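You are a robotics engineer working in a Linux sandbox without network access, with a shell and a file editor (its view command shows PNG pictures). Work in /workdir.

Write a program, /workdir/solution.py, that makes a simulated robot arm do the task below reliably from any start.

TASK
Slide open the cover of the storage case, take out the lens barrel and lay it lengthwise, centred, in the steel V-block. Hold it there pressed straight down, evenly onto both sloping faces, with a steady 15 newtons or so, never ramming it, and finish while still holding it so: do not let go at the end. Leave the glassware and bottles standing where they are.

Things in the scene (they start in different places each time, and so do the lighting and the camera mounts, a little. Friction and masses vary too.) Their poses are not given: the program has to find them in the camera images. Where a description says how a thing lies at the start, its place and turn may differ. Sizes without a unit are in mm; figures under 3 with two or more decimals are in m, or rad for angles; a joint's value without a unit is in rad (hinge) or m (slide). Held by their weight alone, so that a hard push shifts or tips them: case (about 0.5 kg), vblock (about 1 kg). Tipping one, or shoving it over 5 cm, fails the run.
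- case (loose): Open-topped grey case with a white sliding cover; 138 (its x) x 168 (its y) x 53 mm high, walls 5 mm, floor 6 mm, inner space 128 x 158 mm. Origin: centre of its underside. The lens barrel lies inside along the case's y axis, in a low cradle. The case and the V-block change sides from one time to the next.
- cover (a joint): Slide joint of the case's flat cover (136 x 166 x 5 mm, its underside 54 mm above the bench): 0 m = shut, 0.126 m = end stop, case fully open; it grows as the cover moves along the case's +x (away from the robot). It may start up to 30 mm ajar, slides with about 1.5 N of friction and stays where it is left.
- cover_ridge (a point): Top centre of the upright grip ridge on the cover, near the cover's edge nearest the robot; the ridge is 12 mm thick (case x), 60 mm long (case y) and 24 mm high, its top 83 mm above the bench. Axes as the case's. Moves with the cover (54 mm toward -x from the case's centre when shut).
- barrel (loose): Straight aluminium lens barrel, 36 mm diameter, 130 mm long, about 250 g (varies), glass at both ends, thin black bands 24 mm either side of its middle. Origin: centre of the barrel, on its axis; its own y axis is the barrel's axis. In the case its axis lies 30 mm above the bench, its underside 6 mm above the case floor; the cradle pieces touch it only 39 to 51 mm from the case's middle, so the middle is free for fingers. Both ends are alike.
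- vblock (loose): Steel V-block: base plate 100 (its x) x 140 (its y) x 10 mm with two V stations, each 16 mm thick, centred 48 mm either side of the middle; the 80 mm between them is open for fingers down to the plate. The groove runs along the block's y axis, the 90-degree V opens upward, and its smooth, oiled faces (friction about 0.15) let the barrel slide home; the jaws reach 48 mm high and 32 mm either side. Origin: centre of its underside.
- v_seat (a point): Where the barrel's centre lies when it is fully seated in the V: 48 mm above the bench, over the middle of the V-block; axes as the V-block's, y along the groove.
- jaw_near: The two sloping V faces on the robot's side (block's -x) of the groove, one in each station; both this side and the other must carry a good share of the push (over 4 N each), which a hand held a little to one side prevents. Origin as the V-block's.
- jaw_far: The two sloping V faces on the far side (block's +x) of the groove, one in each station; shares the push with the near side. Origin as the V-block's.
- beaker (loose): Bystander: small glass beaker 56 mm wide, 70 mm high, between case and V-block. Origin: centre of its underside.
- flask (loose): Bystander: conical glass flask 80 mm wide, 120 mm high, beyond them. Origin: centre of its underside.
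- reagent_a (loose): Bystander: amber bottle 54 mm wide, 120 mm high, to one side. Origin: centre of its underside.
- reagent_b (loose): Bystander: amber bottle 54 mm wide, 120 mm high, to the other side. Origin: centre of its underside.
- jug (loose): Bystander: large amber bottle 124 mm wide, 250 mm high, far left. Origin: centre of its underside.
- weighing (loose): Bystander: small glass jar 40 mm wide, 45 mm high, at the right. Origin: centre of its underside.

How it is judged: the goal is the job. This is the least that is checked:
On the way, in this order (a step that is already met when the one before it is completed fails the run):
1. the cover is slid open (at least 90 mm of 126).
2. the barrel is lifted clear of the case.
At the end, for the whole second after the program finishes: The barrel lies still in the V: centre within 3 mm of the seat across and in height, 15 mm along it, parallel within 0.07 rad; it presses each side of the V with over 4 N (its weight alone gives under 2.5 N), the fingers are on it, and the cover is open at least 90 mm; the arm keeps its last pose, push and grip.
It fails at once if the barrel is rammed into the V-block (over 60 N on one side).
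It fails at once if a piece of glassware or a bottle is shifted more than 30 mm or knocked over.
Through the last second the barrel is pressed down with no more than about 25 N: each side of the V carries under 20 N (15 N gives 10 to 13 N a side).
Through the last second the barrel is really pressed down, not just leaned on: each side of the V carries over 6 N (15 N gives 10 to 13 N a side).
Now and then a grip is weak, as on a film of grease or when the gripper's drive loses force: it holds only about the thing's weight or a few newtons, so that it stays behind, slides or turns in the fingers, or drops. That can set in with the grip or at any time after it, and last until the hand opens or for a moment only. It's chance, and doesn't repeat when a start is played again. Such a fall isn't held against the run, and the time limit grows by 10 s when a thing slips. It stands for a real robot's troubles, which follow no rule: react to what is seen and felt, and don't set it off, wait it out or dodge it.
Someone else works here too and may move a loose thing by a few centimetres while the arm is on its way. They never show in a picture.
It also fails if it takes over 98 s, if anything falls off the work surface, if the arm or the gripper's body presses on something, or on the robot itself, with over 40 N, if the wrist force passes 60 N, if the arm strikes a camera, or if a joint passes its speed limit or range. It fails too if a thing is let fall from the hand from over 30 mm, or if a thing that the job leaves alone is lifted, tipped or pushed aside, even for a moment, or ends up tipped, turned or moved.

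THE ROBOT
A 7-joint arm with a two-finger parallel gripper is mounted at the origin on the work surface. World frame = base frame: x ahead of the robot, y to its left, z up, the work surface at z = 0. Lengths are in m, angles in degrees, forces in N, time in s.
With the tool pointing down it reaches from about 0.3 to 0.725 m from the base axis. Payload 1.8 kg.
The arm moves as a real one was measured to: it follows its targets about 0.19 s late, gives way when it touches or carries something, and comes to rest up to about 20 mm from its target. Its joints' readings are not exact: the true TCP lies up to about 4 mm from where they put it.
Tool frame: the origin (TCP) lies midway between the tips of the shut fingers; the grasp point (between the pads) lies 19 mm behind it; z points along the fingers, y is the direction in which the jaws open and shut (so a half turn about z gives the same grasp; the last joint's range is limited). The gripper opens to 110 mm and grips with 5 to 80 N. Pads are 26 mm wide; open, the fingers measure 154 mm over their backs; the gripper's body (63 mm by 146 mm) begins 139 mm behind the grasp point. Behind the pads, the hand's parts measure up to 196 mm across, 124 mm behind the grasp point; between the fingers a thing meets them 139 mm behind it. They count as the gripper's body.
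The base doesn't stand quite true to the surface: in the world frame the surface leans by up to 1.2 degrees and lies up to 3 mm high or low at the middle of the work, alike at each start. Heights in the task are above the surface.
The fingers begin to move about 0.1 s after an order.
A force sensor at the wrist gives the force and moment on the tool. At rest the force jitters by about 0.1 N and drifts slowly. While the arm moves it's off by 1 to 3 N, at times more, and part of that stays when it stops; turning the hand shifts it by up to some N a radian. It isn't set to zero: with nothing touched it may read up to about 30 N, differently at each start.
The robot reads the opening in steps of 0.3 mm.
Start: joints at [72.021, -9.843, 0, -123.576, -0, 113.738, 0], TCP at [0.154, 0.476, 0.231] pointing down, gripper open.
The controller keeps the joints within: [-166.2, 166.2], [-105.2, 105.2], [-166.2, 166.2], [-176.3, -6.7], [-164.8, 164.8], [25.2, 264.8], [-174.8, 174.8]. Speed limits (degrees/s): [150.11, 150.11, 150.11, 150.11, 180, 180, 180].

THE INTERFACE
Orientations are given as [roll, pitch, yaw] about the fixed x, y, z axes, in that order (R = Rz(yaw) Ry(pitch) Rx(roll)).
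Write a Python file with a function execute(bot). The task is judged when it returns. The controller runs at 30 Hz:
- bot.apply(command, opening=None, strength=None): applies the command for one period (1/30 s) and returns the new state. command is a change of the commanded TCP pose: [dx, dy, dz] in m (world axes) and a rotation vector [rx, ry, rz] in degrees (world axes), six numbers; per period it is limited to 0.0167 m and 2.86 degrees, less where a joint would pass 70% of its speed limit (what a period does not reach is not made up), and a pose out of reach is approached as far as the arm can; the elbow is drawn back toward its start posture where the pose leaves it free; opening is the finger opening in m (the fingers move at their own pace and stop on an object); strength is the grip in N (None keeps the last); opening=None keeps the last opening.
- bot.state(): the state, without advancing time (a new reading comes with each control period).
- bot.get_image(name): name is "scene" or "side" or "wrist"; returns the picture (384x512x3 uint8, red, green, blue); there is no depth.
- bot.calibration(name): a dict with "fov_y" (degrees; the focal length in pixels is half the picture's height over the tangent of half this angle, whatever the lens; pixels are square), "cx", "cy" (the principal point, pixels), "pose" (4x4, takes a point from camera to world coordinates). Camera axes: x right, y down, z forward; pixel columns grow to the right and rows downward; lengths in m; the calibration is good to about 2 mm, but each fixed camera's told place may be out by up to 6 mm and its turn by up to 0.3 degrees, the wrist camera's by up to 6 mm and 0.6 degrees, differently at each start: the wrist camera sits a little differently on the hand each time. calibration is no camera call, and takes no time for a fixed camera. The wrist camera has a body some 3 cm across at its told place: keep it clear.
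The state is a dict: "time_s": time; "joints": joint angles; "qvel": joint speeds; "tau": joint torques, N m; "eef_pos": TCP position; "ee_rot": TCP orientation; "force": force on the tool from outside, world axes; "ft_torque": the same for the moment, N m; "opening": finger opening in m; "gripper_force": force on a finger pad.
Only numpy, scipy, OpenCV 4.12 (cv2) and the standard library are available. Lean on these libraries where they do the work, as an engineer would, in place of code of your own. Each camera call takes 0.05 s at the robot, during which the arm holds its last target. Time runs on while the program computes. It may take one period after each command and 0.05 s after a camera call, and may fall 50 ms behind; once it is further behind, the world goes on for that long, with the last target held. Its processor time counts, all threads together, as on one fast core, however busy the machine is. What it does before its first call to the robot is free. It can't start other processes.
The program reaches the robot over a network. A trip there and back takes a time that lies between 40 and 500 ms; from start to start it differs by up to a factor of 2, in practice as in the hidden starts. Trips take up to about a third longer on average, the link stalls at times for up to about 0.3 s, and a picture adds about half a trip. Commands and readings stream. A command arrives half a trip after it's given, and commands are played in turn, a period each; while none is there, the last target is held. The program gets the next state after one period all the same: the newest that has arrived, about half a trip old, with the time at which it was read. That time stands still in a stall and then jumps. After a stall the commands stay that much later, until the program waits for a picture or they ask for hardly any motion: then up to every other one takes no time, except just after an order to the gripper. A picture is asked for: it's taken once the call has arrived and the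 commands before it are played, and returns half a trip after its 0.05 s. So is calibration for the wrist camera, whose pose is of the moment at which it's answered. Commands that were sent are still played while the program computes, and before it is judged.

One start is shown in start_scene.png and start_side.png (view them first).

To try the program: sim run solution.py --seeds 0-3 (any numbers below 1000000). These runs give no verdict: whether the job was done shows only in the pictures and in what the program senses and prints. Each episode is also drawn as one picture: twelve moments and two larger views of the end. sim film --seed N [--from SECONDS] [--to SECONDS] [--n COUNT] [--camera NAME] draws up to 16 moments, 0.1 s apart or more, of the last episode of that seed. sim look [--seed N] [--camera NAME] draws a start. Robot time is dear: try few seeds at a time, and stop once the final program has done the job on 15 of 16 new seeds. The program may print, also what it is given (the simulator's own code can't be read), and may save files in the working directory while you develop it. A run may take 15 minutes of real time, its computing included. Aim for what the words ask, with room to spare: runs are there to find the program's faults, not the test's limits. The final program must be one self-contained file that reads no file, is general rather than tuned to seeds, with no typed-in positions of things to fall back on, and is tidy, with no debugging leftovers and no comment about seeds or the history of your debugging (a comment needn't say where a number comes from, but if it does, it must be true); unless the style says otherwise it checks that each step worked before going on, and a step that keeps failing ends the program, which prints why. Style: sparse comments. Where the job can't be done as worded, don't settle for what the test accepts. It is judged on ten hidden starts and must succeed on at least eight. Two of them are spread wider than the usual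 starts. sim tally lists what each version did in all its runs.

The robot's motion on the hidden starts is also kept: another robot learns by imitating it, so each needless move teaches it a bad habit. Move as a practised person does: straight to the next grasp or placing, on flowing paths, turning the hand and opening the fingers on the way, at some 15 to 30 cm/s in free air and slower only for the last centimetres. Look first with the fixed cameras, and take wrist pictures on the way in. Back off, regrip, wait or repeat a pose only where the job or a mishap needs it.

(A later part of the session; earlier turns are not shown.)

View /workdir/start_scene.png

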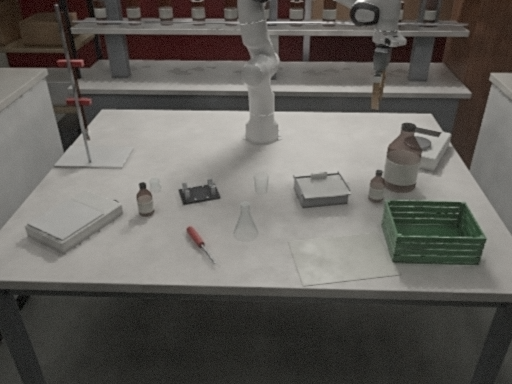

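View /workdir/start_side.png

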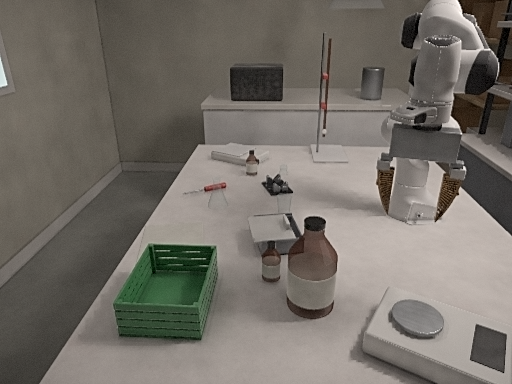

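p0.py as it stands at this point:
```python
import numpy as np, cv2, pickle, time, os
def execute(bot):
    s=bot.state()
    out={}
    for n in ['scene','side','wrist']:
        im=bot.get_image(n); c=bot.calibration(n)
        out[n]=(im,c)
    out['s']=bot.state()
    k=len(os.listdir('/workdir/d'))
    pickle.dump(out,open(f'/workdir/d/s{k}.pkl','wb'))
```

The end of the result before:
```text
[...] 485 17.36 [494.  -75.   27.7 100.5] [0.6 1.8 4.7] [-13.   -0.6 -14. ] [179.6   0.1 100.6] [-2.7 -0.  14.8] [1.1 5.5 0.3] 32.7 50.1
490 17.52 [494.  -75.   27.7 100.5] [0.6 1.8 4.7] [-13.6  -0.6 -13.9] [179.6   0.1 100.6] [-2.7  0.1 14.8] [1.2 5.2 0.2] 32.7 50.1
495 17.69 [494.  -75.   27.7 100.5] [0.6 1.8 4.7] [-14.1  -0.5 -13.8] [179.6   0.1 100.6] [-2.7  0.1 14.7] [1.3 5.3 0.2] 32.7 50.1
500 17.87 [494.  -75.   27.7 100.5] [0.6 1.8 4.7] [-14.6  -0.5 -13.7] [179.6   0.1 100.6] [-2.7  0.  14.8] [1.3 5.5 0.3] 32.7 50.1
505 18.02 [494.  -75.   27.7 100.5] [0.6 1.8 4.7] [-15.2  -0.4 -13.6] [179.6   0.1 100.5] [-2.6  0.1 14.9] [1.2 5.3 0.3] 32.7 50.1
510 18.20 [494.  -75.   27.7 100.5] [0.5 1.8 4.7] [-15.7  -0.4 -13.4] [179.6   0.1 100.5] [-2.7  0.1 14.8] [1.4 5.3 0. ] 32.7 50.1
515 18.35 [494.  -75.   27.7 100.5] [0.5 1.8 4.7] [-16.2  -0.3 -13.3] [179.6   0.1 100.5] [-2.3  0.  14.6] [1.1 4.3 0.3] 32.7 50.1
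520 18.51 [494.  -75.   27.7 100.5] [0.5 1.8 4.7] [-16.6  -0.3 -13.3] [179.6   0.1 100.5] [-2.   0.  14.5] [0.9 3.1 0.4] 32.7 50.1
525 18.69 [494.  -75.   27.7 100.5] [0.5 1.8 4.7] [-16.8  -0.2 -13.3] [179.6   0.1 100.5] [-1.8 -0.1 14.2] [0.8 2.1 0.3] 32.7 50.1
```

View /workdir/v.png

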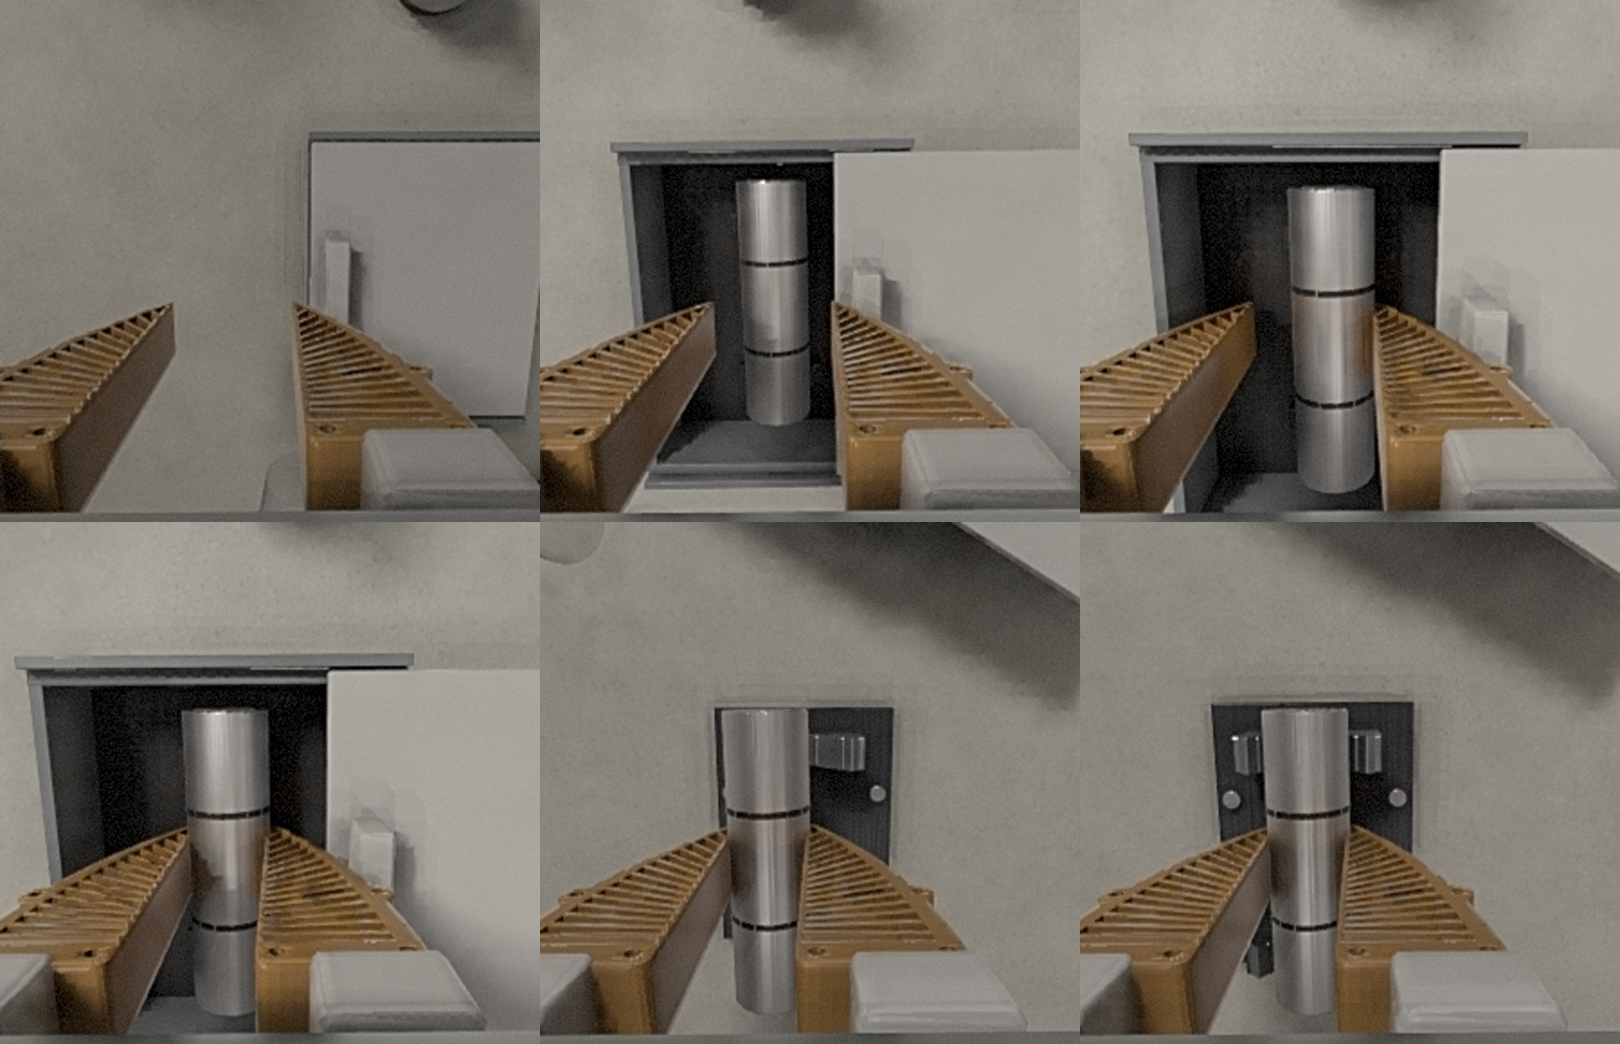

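```bash
cd /workdir; cat > vis.py <<'E'
import cv2
import numpy as np
from scipy.spatial.transform import Rotation as Rot

cv2.setNumThreads(1)
MM = 1e-3

# ---------------------------------------------------------------- edge models
# A pose is [x, y, z, yaw, tilt about own x, tilt about own y, cover travel].
# A model gives, for an eye in its own frame, rows of
# [point, tangent, direction of the brighter side or zero, rides on the cover].


def rotation(pose):
    return Rot.from_euler('ZXY', pose[3:6]).as_matrix()


def edge(a, b, n, bright=(0, 0, 0), slides=0):
    a, b = np.array(a) * MM, np.array(b) * MM
    points = a + np.outer((np.arange(n) + .5) / n, b - a)
    rest = np.r_[(b - a) / np.linalg.norm(b - a), bright, slides]
    return np.hstack([points, np.tile(rest, (n, 1))])


def unhidden(rows, eye, boxes, travel=0.):
    points = rows[:, :3] + np.outer(rows[:, 9], [travel, 0, 0])
    ray = eye - points + 1e-9
    seen = np.ones(len(rows), bool)
    for low, high in np.array(boxes) * MM:
        a, b = (low + 2e-4 - points) / ray, (high - 2e-4 - points) / ray
        seen &= np.minimum(a, b).max(1).clip(0) > np.maximum(a, b).min(1)
    return rows[seen]


CASE_EDGES = np.vstack(
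    [e for s in (-1, 1) for e in (
        edge((-69, 88.5 * s, 60), (69, 88.5 * s, 60), 12, (0, s, 0)),
        edge((-68, 83 * s, 59), (68, 83 * s, 59), 12, (0, -s, 0), 1),
        edge((68 * s, -83, 59), (68 * s, 83, 59), 20, (-s, 0, 0), 1),
        edge((-69, 84 * s, 0), (69, 84 * s, 0), 12, (0, s, 0)),
        edge((69 * s, -84, 0), (69 * s, 84, 0), 20, (s, 0, 0)),
        edge((-64, 79 * s, 53), (64, 79 * s, 53), 12, (0, s, 0)),
        edge((69, 84 * s, 0), (69, 84 * s, 50), 4),
        edge((-69, 84 * s, 0), (-69, 84 * s, 50), 4),
        edge((-54 + 6 * s, -30, 83), (-54 + 6 * s, 30, 83), 6, slides=1),
        edge((-60, 30 * s, 83), (-48, 30 * s, 83), 2, slides=1))]
    + [edge((-69, -84, 53), (-69, 84, 53), 20, (-1, 0, 0)),
       edge((-64, -79, 53), (-64, 79, 53), 16, (-1, 0, 0))])


def case_model(eye, travel):
    c = travel / MM
    boxes = [((-69, -84, 0), (69, 84, 53)), ((c - 68, -83, 53), (c + 68, 83, 59)),
             ((c - 60, -30, 59), (c - 48, 30, 83))]
    return unhidden(CASE_EDGES, eye, boxes, travel)


def block_model(eye, _):
    rows = []
    for s in (-1, 1):
        z = 0 if s * eye[0] > .05 else 10
        rows.append(edge((50 * s, -70, z), (50 * s, 70, z), 24, (s, 0, 0)))
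        z = 0 if s * eye[1] > .07 else 10
        rows.append(edge((-50, 70 * s, z), (50, 70 * s, z), 16, (0, s, 0)))
    return unhidden(np.vstack(rows), eye, [((-32, y - 8, 10), (32, y + 8, 45)) for y in (-48, 48)])


def barrel_model(eye, _):
    facing = np.arctan2(eye[2], eye[0])
    graze = np.arccos(min(.018 / np.hypot(eye[0], eye[2]), 1))
    rows = []
    for a in (facing - graze, facing + graze):
        x, z = 18 * np.cos(a), 18 * np.sin(a)
        rows.append(edge((x, -65, z), (x, 65, z), 20))
    a = facing + np.linspace(-.9, .9, 7)
    for y, bright in ((-65, 0), (-25.2, -1), (-22.8, 1), (22.8, -1), (25.2, 1), (65, 0)):
        ring = np.zeros((len(a), 10))
        ring[:, 0], ring[:, 1], ring[:, 2] = .018 * np.cos(a), y * MM, .018 * np.sin(a)
        ring[:, 3], ring[:, 5], ring[:, 7] = -np.sin(a), np.cos(a), bright
        rows.append(ring)
    return np.vstack(rows)


def finger_model(opening):
    rows = []
    for s in (-1, 1):
        y = s * opening / MM / 2
        rows += [edge((-12, y, 0), (12, y, 0), 12, (0, -s, 0)),
                 edge((-13, y, -2), (-13, y, -60), 16, (0, -s, 0)),
                 edge((13, y + s * 2, -3), (13, y + s * 12, -40), 16, (0, s, 0))]
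    rows = np.vstack(rows)
    return lambda eye, _: rows


def hand_hulls(opening):
    half = opening / MM / 2
    profile = ((-2, 3), (5, 3), (25, -55), (34, -110), (-2, -110))
    hulls = [[(x, s * (half + y), z) for x in (-15, 15) for y, z in profile] for s in (-1, 1)]
    hulls += [[(x, s * (half + y), z) for x in (-22, 22) for y in (8, 50) for z in (-108, -160)] for s in (-1, 1)]
    hulls.append([(x, y, -158) for x in (-60, 28) for y in (-150, 150)])
    return [np.array(h) * MM for h in hulls]


class View:
    def __init__(self, image, lens, camera):
        f = image.shape[0] / 2 / np.tan(np.radians(lens['fov_y']) / 2)
        self.eye = camera[:3, 3]
        self.matrix = np.array([[f, 0, lens['cx']], [0, f, lens['cy']], [0, 0, 1]]) @ np.linalg.inv(camera)[:3]
        grey = cv2.GaussianBlur(np.log(cv2.cvtColor(image, cv2.COLOR_RGB2GRAY) + np.float32(25)), (0, 0), .7)
        self.gradient = cv2.merge([cv2.Sobel(grey, -1, 1, 0, scale=1 / 8), cv2.Sobel(grey, -1, 0, 1, scale=1 / 8)])
        self.clear = np.ones(grey.shape, np.float32)
        self.image = image

    def project(self, points):
        h = points @ self.matrix[:, :3].T + self.matrix[:, 3]
        return h[..., :2] / h[..., 2:]

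    def hide(self, hulls):
        for hull in hulls:
            cv2.fillConvexPoly(self.clear, cv2.convexHull(self.project(hull).round().astype(np.int32)), 0)
        self.gradient *= self.clear[..., None]

    @staticmethod
    def sample(field, uv):
        return cv2.remap(field, uv.astype(np.float32, copy=False), None, cv2.INTER_LINEAR)

    @staticmethod
    def place(rows, pose):
        return (rows[:, :3] + np.outer(rows[:, 9], [pose[6], 0, 0])) @ rotation(pose).T + pose[:3]

    def outline(self, model, pose):
        """Visible model rows, their pixels, their normals (to the brighter side) and whether that is known."""
        R = rotation(pose)
        rows = model((self.eye - pose[:3]) @ R, pose[6])
        points = self.place(rows, pose)
        uv = self.project(points)
        along = self.project(points + rows[:, 3:6] @ R.T * MM) - uv
        normal = along[:, ::-1] * [1, -1] / (np.linalg.norm(along, axis=1, keepdims=True) + 1e-9)
        side = ((self.project(points + rows[:, 6:9] @ R.T * MM) - uv) * normal).sum(1)
        return rows, uv, normal * np.where(side < 0, -1, 1)[:, None], rows[:, 6:9].any(1)

    def search(self, model, starts, span, step, count=4):
        """Slide each start pose over a horizontal grid and return the best-matching distinct poses."""
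        gx, gy = cv2.split(self.gradient)
        size = cv2.magnitude(gx, gy) + 1e-6
        gain = 1 / (size + .04)
        field = cv2.merge([(gx * gx - gy * gy) / size * gain, 2 * gx * gy / size * gain, gx * gain, gy * gain])
        pixels = np.linalg.norm(self.project(starts[0][:3] + [0, step, 0]) - self.project(starts[0][:3]))
        field = cv2.GaussianBlur(field, (0, 0), .35 * pixels)
        axes = [np.arange(-s, s + step / 2, step) for s in np.broadcast_to(span, 2)]
        grid = np.stack(np.meshgrid(*axes), -1).reshape(-1, 2)
        shift = (grid @ self.matrix[:, :2].T).astype(np.float32)
        scores = []
        for pose in starts:
            rows, _, normal, signed = (a[::2] for a in self.outline(model, pose))
            h = (self.place(rows, pose) @ self.matrix[:, :3].T + self.matrix[:, 3]).astype(np.float32)
            u, v, w = (shift[:, k, None] + h[:, k] for k in range(3))
            nx, ny = normal.T
            want = np.c_[nx * nx - ny * ny, 2 * nx * ny, .5 * nx * signed, .5 * ny * signed].astype(np.float32)
            found = cv2.remap(field, u / w, v / w, cv2.INTER_NEAREST)
            scores.append(found.reshape(len(grid), -1) @ want.ravel() / len(rows))
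        scores = np.array(scores)
        best, which, poses = scores.max(0), scores.argmax(0), []
        for _ in range(count):
            k = best.argmax()
            poses.append(starts[which[k]] + np.r_[grid[k], np.zeros(5)])
            best[np.linalg.norm(grid - grid[k], axis=1) < 2.5 * step] = -1
        return poses

    def measure(self, model, pose, reach):
        """Offset in pixels from each visible model point to the nearest strong edge, and that edge's strength."""
        rows, uv, normal, signed = self.outline(model, pose)
        keep = self.sample(self.clear, uv[None])[0] > .99
        rows, uv, normal, signed = rows[keep], uv[keep], normal[keep], signed[keep]
        if len(rows) < 12:
            return rows, uv, normal, np.zeros(len(rows)), np.zeros(len(rows))
        s = np.arange(-reach - .5, reach + .6, .5)
        g = self.sample(self.gradient, uv[:, None] + s[:, None] * normal[:, None])
        across = (g * normal[:, None]).sum(2)
        along = (g * (normal[:, ::-1] * [1, -1])[:, None]).sum(2)
        r = (np.abs(across) * np.where(signed[:, None] & (across < 0), .3, 1) - .7 * np.abs(along)).clip(0)
        left, mid, right = r[:, :-2], r[:, 1:-1], r[:, 2:]
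        strength = mid / (mid + .03) * (mid >= left) * (mid > right)
        pick = np.arange(len(r)), (strength * np.exp(-.5 * (s[1:-1] / reach) ** 2)).argmax(1)
        fraction = .25 * (left - right)[pick] / np.minimum((left - 2 * mid + right)[pick], -1e-6)
        return rows, uv, normal, s[1:-1][pick[1]] + fraction.clip(-.25, .25), strength[pick]

    def refine(self, model, start, sigma, reaches=(4, 3, 2, 1.5, 1.5)):
        """Robust Gauss-Newton fit to the edges; sigma is the prior spread, 0 for a fixed coordinate."""
        pose, sigma = start.copy(), np.array(sigma, float)
        free = np.flatnonzero(sigma)
        for reach in reaches:
            rows, uv, normal, offset, strength = self.measure(model, pose, reach)
            J = np.array([((self.project(self.place(rows, pose + 1e-5 * np.eye(7)[k])) - uv) * normal).sum(1)
                          for k in free]).T / 1e-5
            prior, delta = sigma[free] ** -2, np.zeros(len(free))
            for scale in (reach, reach / 2, reach / 3):
                w = strength / (1 + ((offset - J @ delta) / scale) ** 2)
                delta = np.linalg.solve(J.T * w @ J + np.diag(prior), J.T * w @ offset + prior * (start - pose)[free])
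            pose[free] += delta
        *_, offset, strength = self.measure(model, pose, 1.5)
        return pose, (strength * np.exp(-.5 * offset ** 2)).sum() / max(len(offset), 40)


def variants(pose, **values):
    """Copies of a pose with every combination of the given z, yaw and travel values."""
    poses = [np.array(pose, float)]
    for name, options in values.items():
        k = {'z': 2, 'yaw': 3, 'travel': 6}[name]
        poses = [np.r_[p[:k], v, p[k + 1:]] for p in poses for v in options]
    return poses
E
cat > dbg.py <<'E'
from vis import *
import pickle,time
np.set_printoptions(precision=1,suppress=True,linewidth=200)
U=np.array([1e3,1e3,1e3,57.3,57.3,57.3,1e3])
def draw(v,items,box=None,f=3):
    im=cv2.resize(np.clip(v.image*(1.25*(.75+.25*v.clear[...,None])),0,255).astype('u1'),None,fx=f,fy=f,interpolation=cv2.INTER_CUBIC)
    for (m,p),col in zip(items,[(255,0,0),(0,255,0),(0,100,255)]):
        for u in v.outline(m,p)[1]: cv2.circle(im,tuple(((u+.5)*f*16-8).astype(int).tolist()),16,col,-1,cv2.LINE_AA,4)
    if box: x,y,w,h=box; im=im[y*f:(y+h)*f,x*f:(x+w)*f]
    return im
def sheet(A,n,name='v.png'):
    A=A+[A[0]*0]*(-len(A)%n);cv2.imwrite(name,np.vstack([np.hstack(A[i:i+n]) for i in range(0,len(A),n)])[...,::-1])
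def hand(s):
    T=np.eye(4);T[:3,:3]=Rot.from_euler('xyz',s['ee_rot'],degrees=True).as_matrix();T[:3,3]=s['eef_pos'];return T
E
cat > t5.py <<'E'
from dbg import *
A=[];B=[]
for k in range(12):
    o=pickle.load(open(f'd/s{k}.pkl','rb'));im,c=o['scene'];t=time.process_time()
    v=View(im,c,c['pose']);res=[]
    for m,tr,sg in ((case_model,.012,.015),(block_model,0,0)):
        P=v.search(m,variants([.52,0,0,0,0,0,tr],yaw=np.radians(np.arange(-42,43,7))),(.22,.44),.008,5)
        F=sorted([v.refine(m,p,[.02,.02,0,.2,0,0,sg],(3,2,1.5)) for p in P],key=lambda a:-a[1])
        print(k,[(str((p*U)[[0,1,3,6]]),round(s,2)) for p,s in F[:4]]);res.append((m,F[0][0]))
    print(time.process_time()-t)
    A.append(draw(v,res,(130,140,270,100),2))
    im,c=o['wrist'];H=np.linalg.inv(hand(o['s']))@c['pose'];v=View(im,c,H);m=finger_model(o['s']['opening'])
    p,s=v.refine(m,np.zeros(7),[.005,.005,.005,.01,.01,.01,0],(10,8,6,4,3,2,1.5));print('   fingers',p*U,s)
    if k<6: v.hide(hand_hulls(.11));B.append(draw(v,[(m,p)],(60,185,340,150),2))
sheet(A,3);sheet(B,2,'v2.png')
E
python3 t5.py
```

View /workdir/v.png

View /workdir/v2.png

```text
0 [('[437.2 206.2 -20.1   2.3]', np.float64(0.56)), ('[436.3 203.5 -18.    1.9]', np.float64(0.52)), ('[418.3 212.9 -20.4  22. ]', np.float64(0.43)), ('[446.4 192.1  -8.8  -1. ]', np.float64(0.29))]
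0 [('[468.3 -70.7   9.9   0. ]', np.float64(0.85)), ('[473.4 -97.3  11.3   0. ]', np.float64(0.55)), ('[461.6 -37.6  10.3   0. ]', np.float64(0.49)), ('[486.6 203.6 -23.8   0. ]', np.float64(0.45))]
0.7665674899999999
   fingers [-2.1  0.9 -2.8 -0.3  0.4 -0.2  0. ] 0.7010206339954831
1 [('[ 576.8 -175.2   10.    29. ]', np.float64(0.68)), ('[ 577.2 -175.2    9.9    8.6]', np.float64(0.48)), ('[ 639.8 -166.1    7.9    8. ]', np.float64(0.43)), ('[ 574.1 -160.7   10.4   29.5]', np.float64(0.42))]
1 [('[579.2 229.4  -4.3   0. ]', np.float64(0.83)), ('[578.2 207.2  -1.9   0. ]', np.float64(0.5)), ('[581.2 262.3  -3.4   0. ]', np.float64(0.43)), ('[ 655.5 -188.8   19.8    0. ]', np.float64(0.28))]
0.6964205150000002
   fingers [-1.1 -4.4 -2.1 -0.2  0.1 -0.1  0. ] 0.7097114220191357
2 [('[ 511.1 -161.2   23.8   23.7]', np.float64(0.57)), ('[ 511.6 -160.9   23.8   23.2]', np.float64(0.57)), ('[ 511.3 -161.    23.4   15.7]', np.float64(0.51)), ('[ 516.1 -168.5   26.7   22.3]', np.float64(0.37))]
2 [('[442.4 235.1 -14.8   0. ]', np.float64(0.8)), ('[442.7 235.  -14.5   0. ]', np.float64(0.79)), ('[450.4 265.  -15.7   0. ]', np.float64(0.54)), ('[433.5 198.7 -13.3   0. ]', np.float64(0.49))]
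0.7303143460000001
   fingers [ 1.4 -0.5 -3.4 -0.3  0.2 -0.2  0. ] 0.666142731098374
3 [('[520.5 149.1 -18.1  26.4]', np.float64(0.6)), ('[522.7 148.8 -18.1   3.9]', np.float64(0.44)), ('[526.  165.3 -17.4  26.3]', np.float64(0.38)), ('[540.6 145.5 -10.6  11. ]', np.float64(0.35))]
3 [('[ 437.6 -269.9  -19.     0. ]', np.float64(0.82)), ('[ 430.9 -289.2  -18.3    0. ]', np.float64(0.52)), ('[ 447.3 -242.4  -20.3    0. ]', np.float64(0.47)), ('[ 446.8 -242.9  -19.3    0. ]', np.float64(0.46))]
0.843891411
   fingers [-2.6  0.9  0.2  0.2 -0.3 -0.1  0. ] 0.7027420683372344
4 [('[555.5 262.9 -24.4  28.2]', np.float64(0.59)), ('[557.  262.6 -24.4   5.1]', np.float64(0.42)), ('[563.7 271.6 -16.5  25.1]', np.float64(0.37)), ('[545.3 240.2 -24.   28.8]', np.float64(0.34))]
4 [('[ 481.  -240.1  -14.4    0. ]', np.float64(0.82)), ('[ 476.2 -260.2  -15.1    0. ]', np.float64(0.51)), ('[ 485.6 -222.3  -14.8    0. ]', np.float64(0.49)), ('[586.5 281.3 -24.3   0. ]', np.float64(0.38))]
0.7966488639999998
   fingers [ 2.7 -0.3  3.2 -0.5  0.2 -0.3  0. ] 0.7310442626400053
5 [('[ 532.3 -270.5  -18.1   33.7]', np.float64(0.65)), ('[ 532.5 -270.8  -18.1    8.4]', np.float64(0.51)), ('[ 556.9 -279.6  -21.2    8.4]', np.float64(0.45)), ('[ 545.9 -232.2  -17.5   34.7]', np.float64(0.36))]
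5 [('[577.  213.  -19.6   0. ]', np.float64(0.82)), ('[ 555.2 -263.7  -18.8    0. ]', np.float64(0.57)), ('[585.3 236.8 -19.9   0. ]', np.float64(0.49)), ('[ 604.6 -323.9  -19.     0. ]', np.float64(0.46))]
0.7453271130000001
   fingers [ 6.   1.2  1.1  0.1 -0.  -0.2  0. ] 0.72967847973772
6 [('[392.4 261.3  25.   30.3]', np.float64(0.63)), ('[392.1 262.5  26.2  30. ]', np.float64(0.62)), ('[410.1 268.9  25.7  11.3]', np.float64(0.47)), ('[392.4 261.6  24.8   7.9]', np.float64(0.46))]
6 [('[ 631.2 -294.1   -7.1    0. ]', np.float64(0.81)), ('[415.7 256.7  25.2   0. ]', np.float64(0.54)), ('[ 633.6 -272.7   -7.5    0. ]', np.float64(0.5)), ('[485.8 264.2  31.9   0. ]', np.float64(0.35))]
0.733582578
   fingers [ 0.9  1.5 -5.9 -0.3  0.3 -0.3  0. ] 0.7357122609905802
7 [('[474.3 -83.3   6.7  18.5]', np.float64(0.53)), ('[474.4 -83.3   6.7  18.5]', np.float64(0.53)), ('[476.3 -99.1   7.   18.4]', np.float64(0.33)), ('[470.9 -54.1   5.9  19.2]', np.float64(0.3))]
7 [('[546.2 130.8  14.4   0. ]', np.float64(0.86)), ('[546.4 130.7  14.4   0. ]', np.float64(0.86)), ('[552.6 106.5  15.4   0. ]', np.float64(0.45)), ('[536.3 173.3  11.8   0. ]', np.float64(0.42))]
0.7200493849999994
   fingers [ 0.5 -1.7 -2.3 -0.4 -0.2 -0.3  0. ] 0.7050733189544359
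8 [('[461.5 228.4  23.2   9.4]', np.float64(0.57)), ('[461.7 228.5  23.3  20.4]', np.float64(0.41)), ('[444.1 220.7  23.   27.9]', np.float64(0.4)), ('[512.1 249.9  22.4  11. ]', np.float64(0.31))]
8 [('[ 487.4 -214.7   -4.9    0. ]', np.float64(0.8)), ('[484.5 222.8  23.2   0. ]', np.float64(0.54)), ('[ 489.4 -189.2   -5.6    0. ]', np.float64(0.46)), ('[523.3 250.7  43.4   0. ]', np.float64(0.39))]
0.6502310629999997
   fingers [-0.1 -2.  -2.2  0.1 -0.2 -0.1  0. ] 0.7654578203483458
9 [('[ 582.3 -265.6   23.3   29.2]', np.float64(0.67)), ('[ 604.7 -256.7   22.5    5.4]', np.float64(0.56)), ('[ 582.6 -265.5   23.4    9. ]', np.float64(0.52)), ('[ 578.1 -255.3   24.7   29. ]', np.float64(0.44))]
9 [('[577.8 142.2  18.4   0. ]', np.float64(0.79)), ('[586.3 116.5  19.9   0. ]', np.float64(0.49)), ('[ 606.3 -270.8   24.6    0. ]', np.float64(0.44)), ('[562.8 187.   16.3   0. ]', np.float64(0.39))]
0.7004484099999999
   fingers [ 1.7  2.3 -2.2 -0.  -0.   0.1  0. ] 0.6740914014626508
10 [('[445.4 171.3 -13.2  28.6]', np.float64(0.6)), ('[443.5 160.9 -12.5  28.3]', np.float64(0.42)), ('[446.5 171.4 -13.5   6.9]', np.float64(0.41)), ('[504.6 157.   -8.7  12.9]', np.float64(0.33))]
10 [('[ 520.7 -243.5   15.7    0. ]', np.float64(0.81)), ('[ 528.6 -270.8   14.9    0. ]', np.float64(0.51)), ('[ 511.6 -212.3   15.8    0. ]', np.float64(0.48)), ('[515.2 164.  -22.9   0. ]', np.float64(0.38))]
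0.7293898040000002
   fingers [-1.7 -4.1  0.7 -0.   0.1 -0.1  0. ] 0.6604113372654655
11 [('[418.2 180.1   3.9   8.9]', np.float64(0.64)), ('[417.8 180.    4.   10. ]', np.float64(0.6)), ('[418.1 178.8   4.7   9.5]', np.float64(0.58)), ('[417.5 188.2   4.    9.6]', np.float64(0.41))]
11 [('[ 511.8 -210.7  -16.9    0. ]', np.float64(0.82)), ('[ 518.6 -188.4  -17.4    0. ]', np.float64(0.47)), ('[465.9 170.   25.3   0. ]', np.float64(0.39)), ('[460.  198.4 -14.7   0. ]', np.float64(0.27))]
0.653142751999999
   fingers [-3.   2.2  1.5 -0.  -0.1 -0.3  0. ] 0.7399072153247643
```

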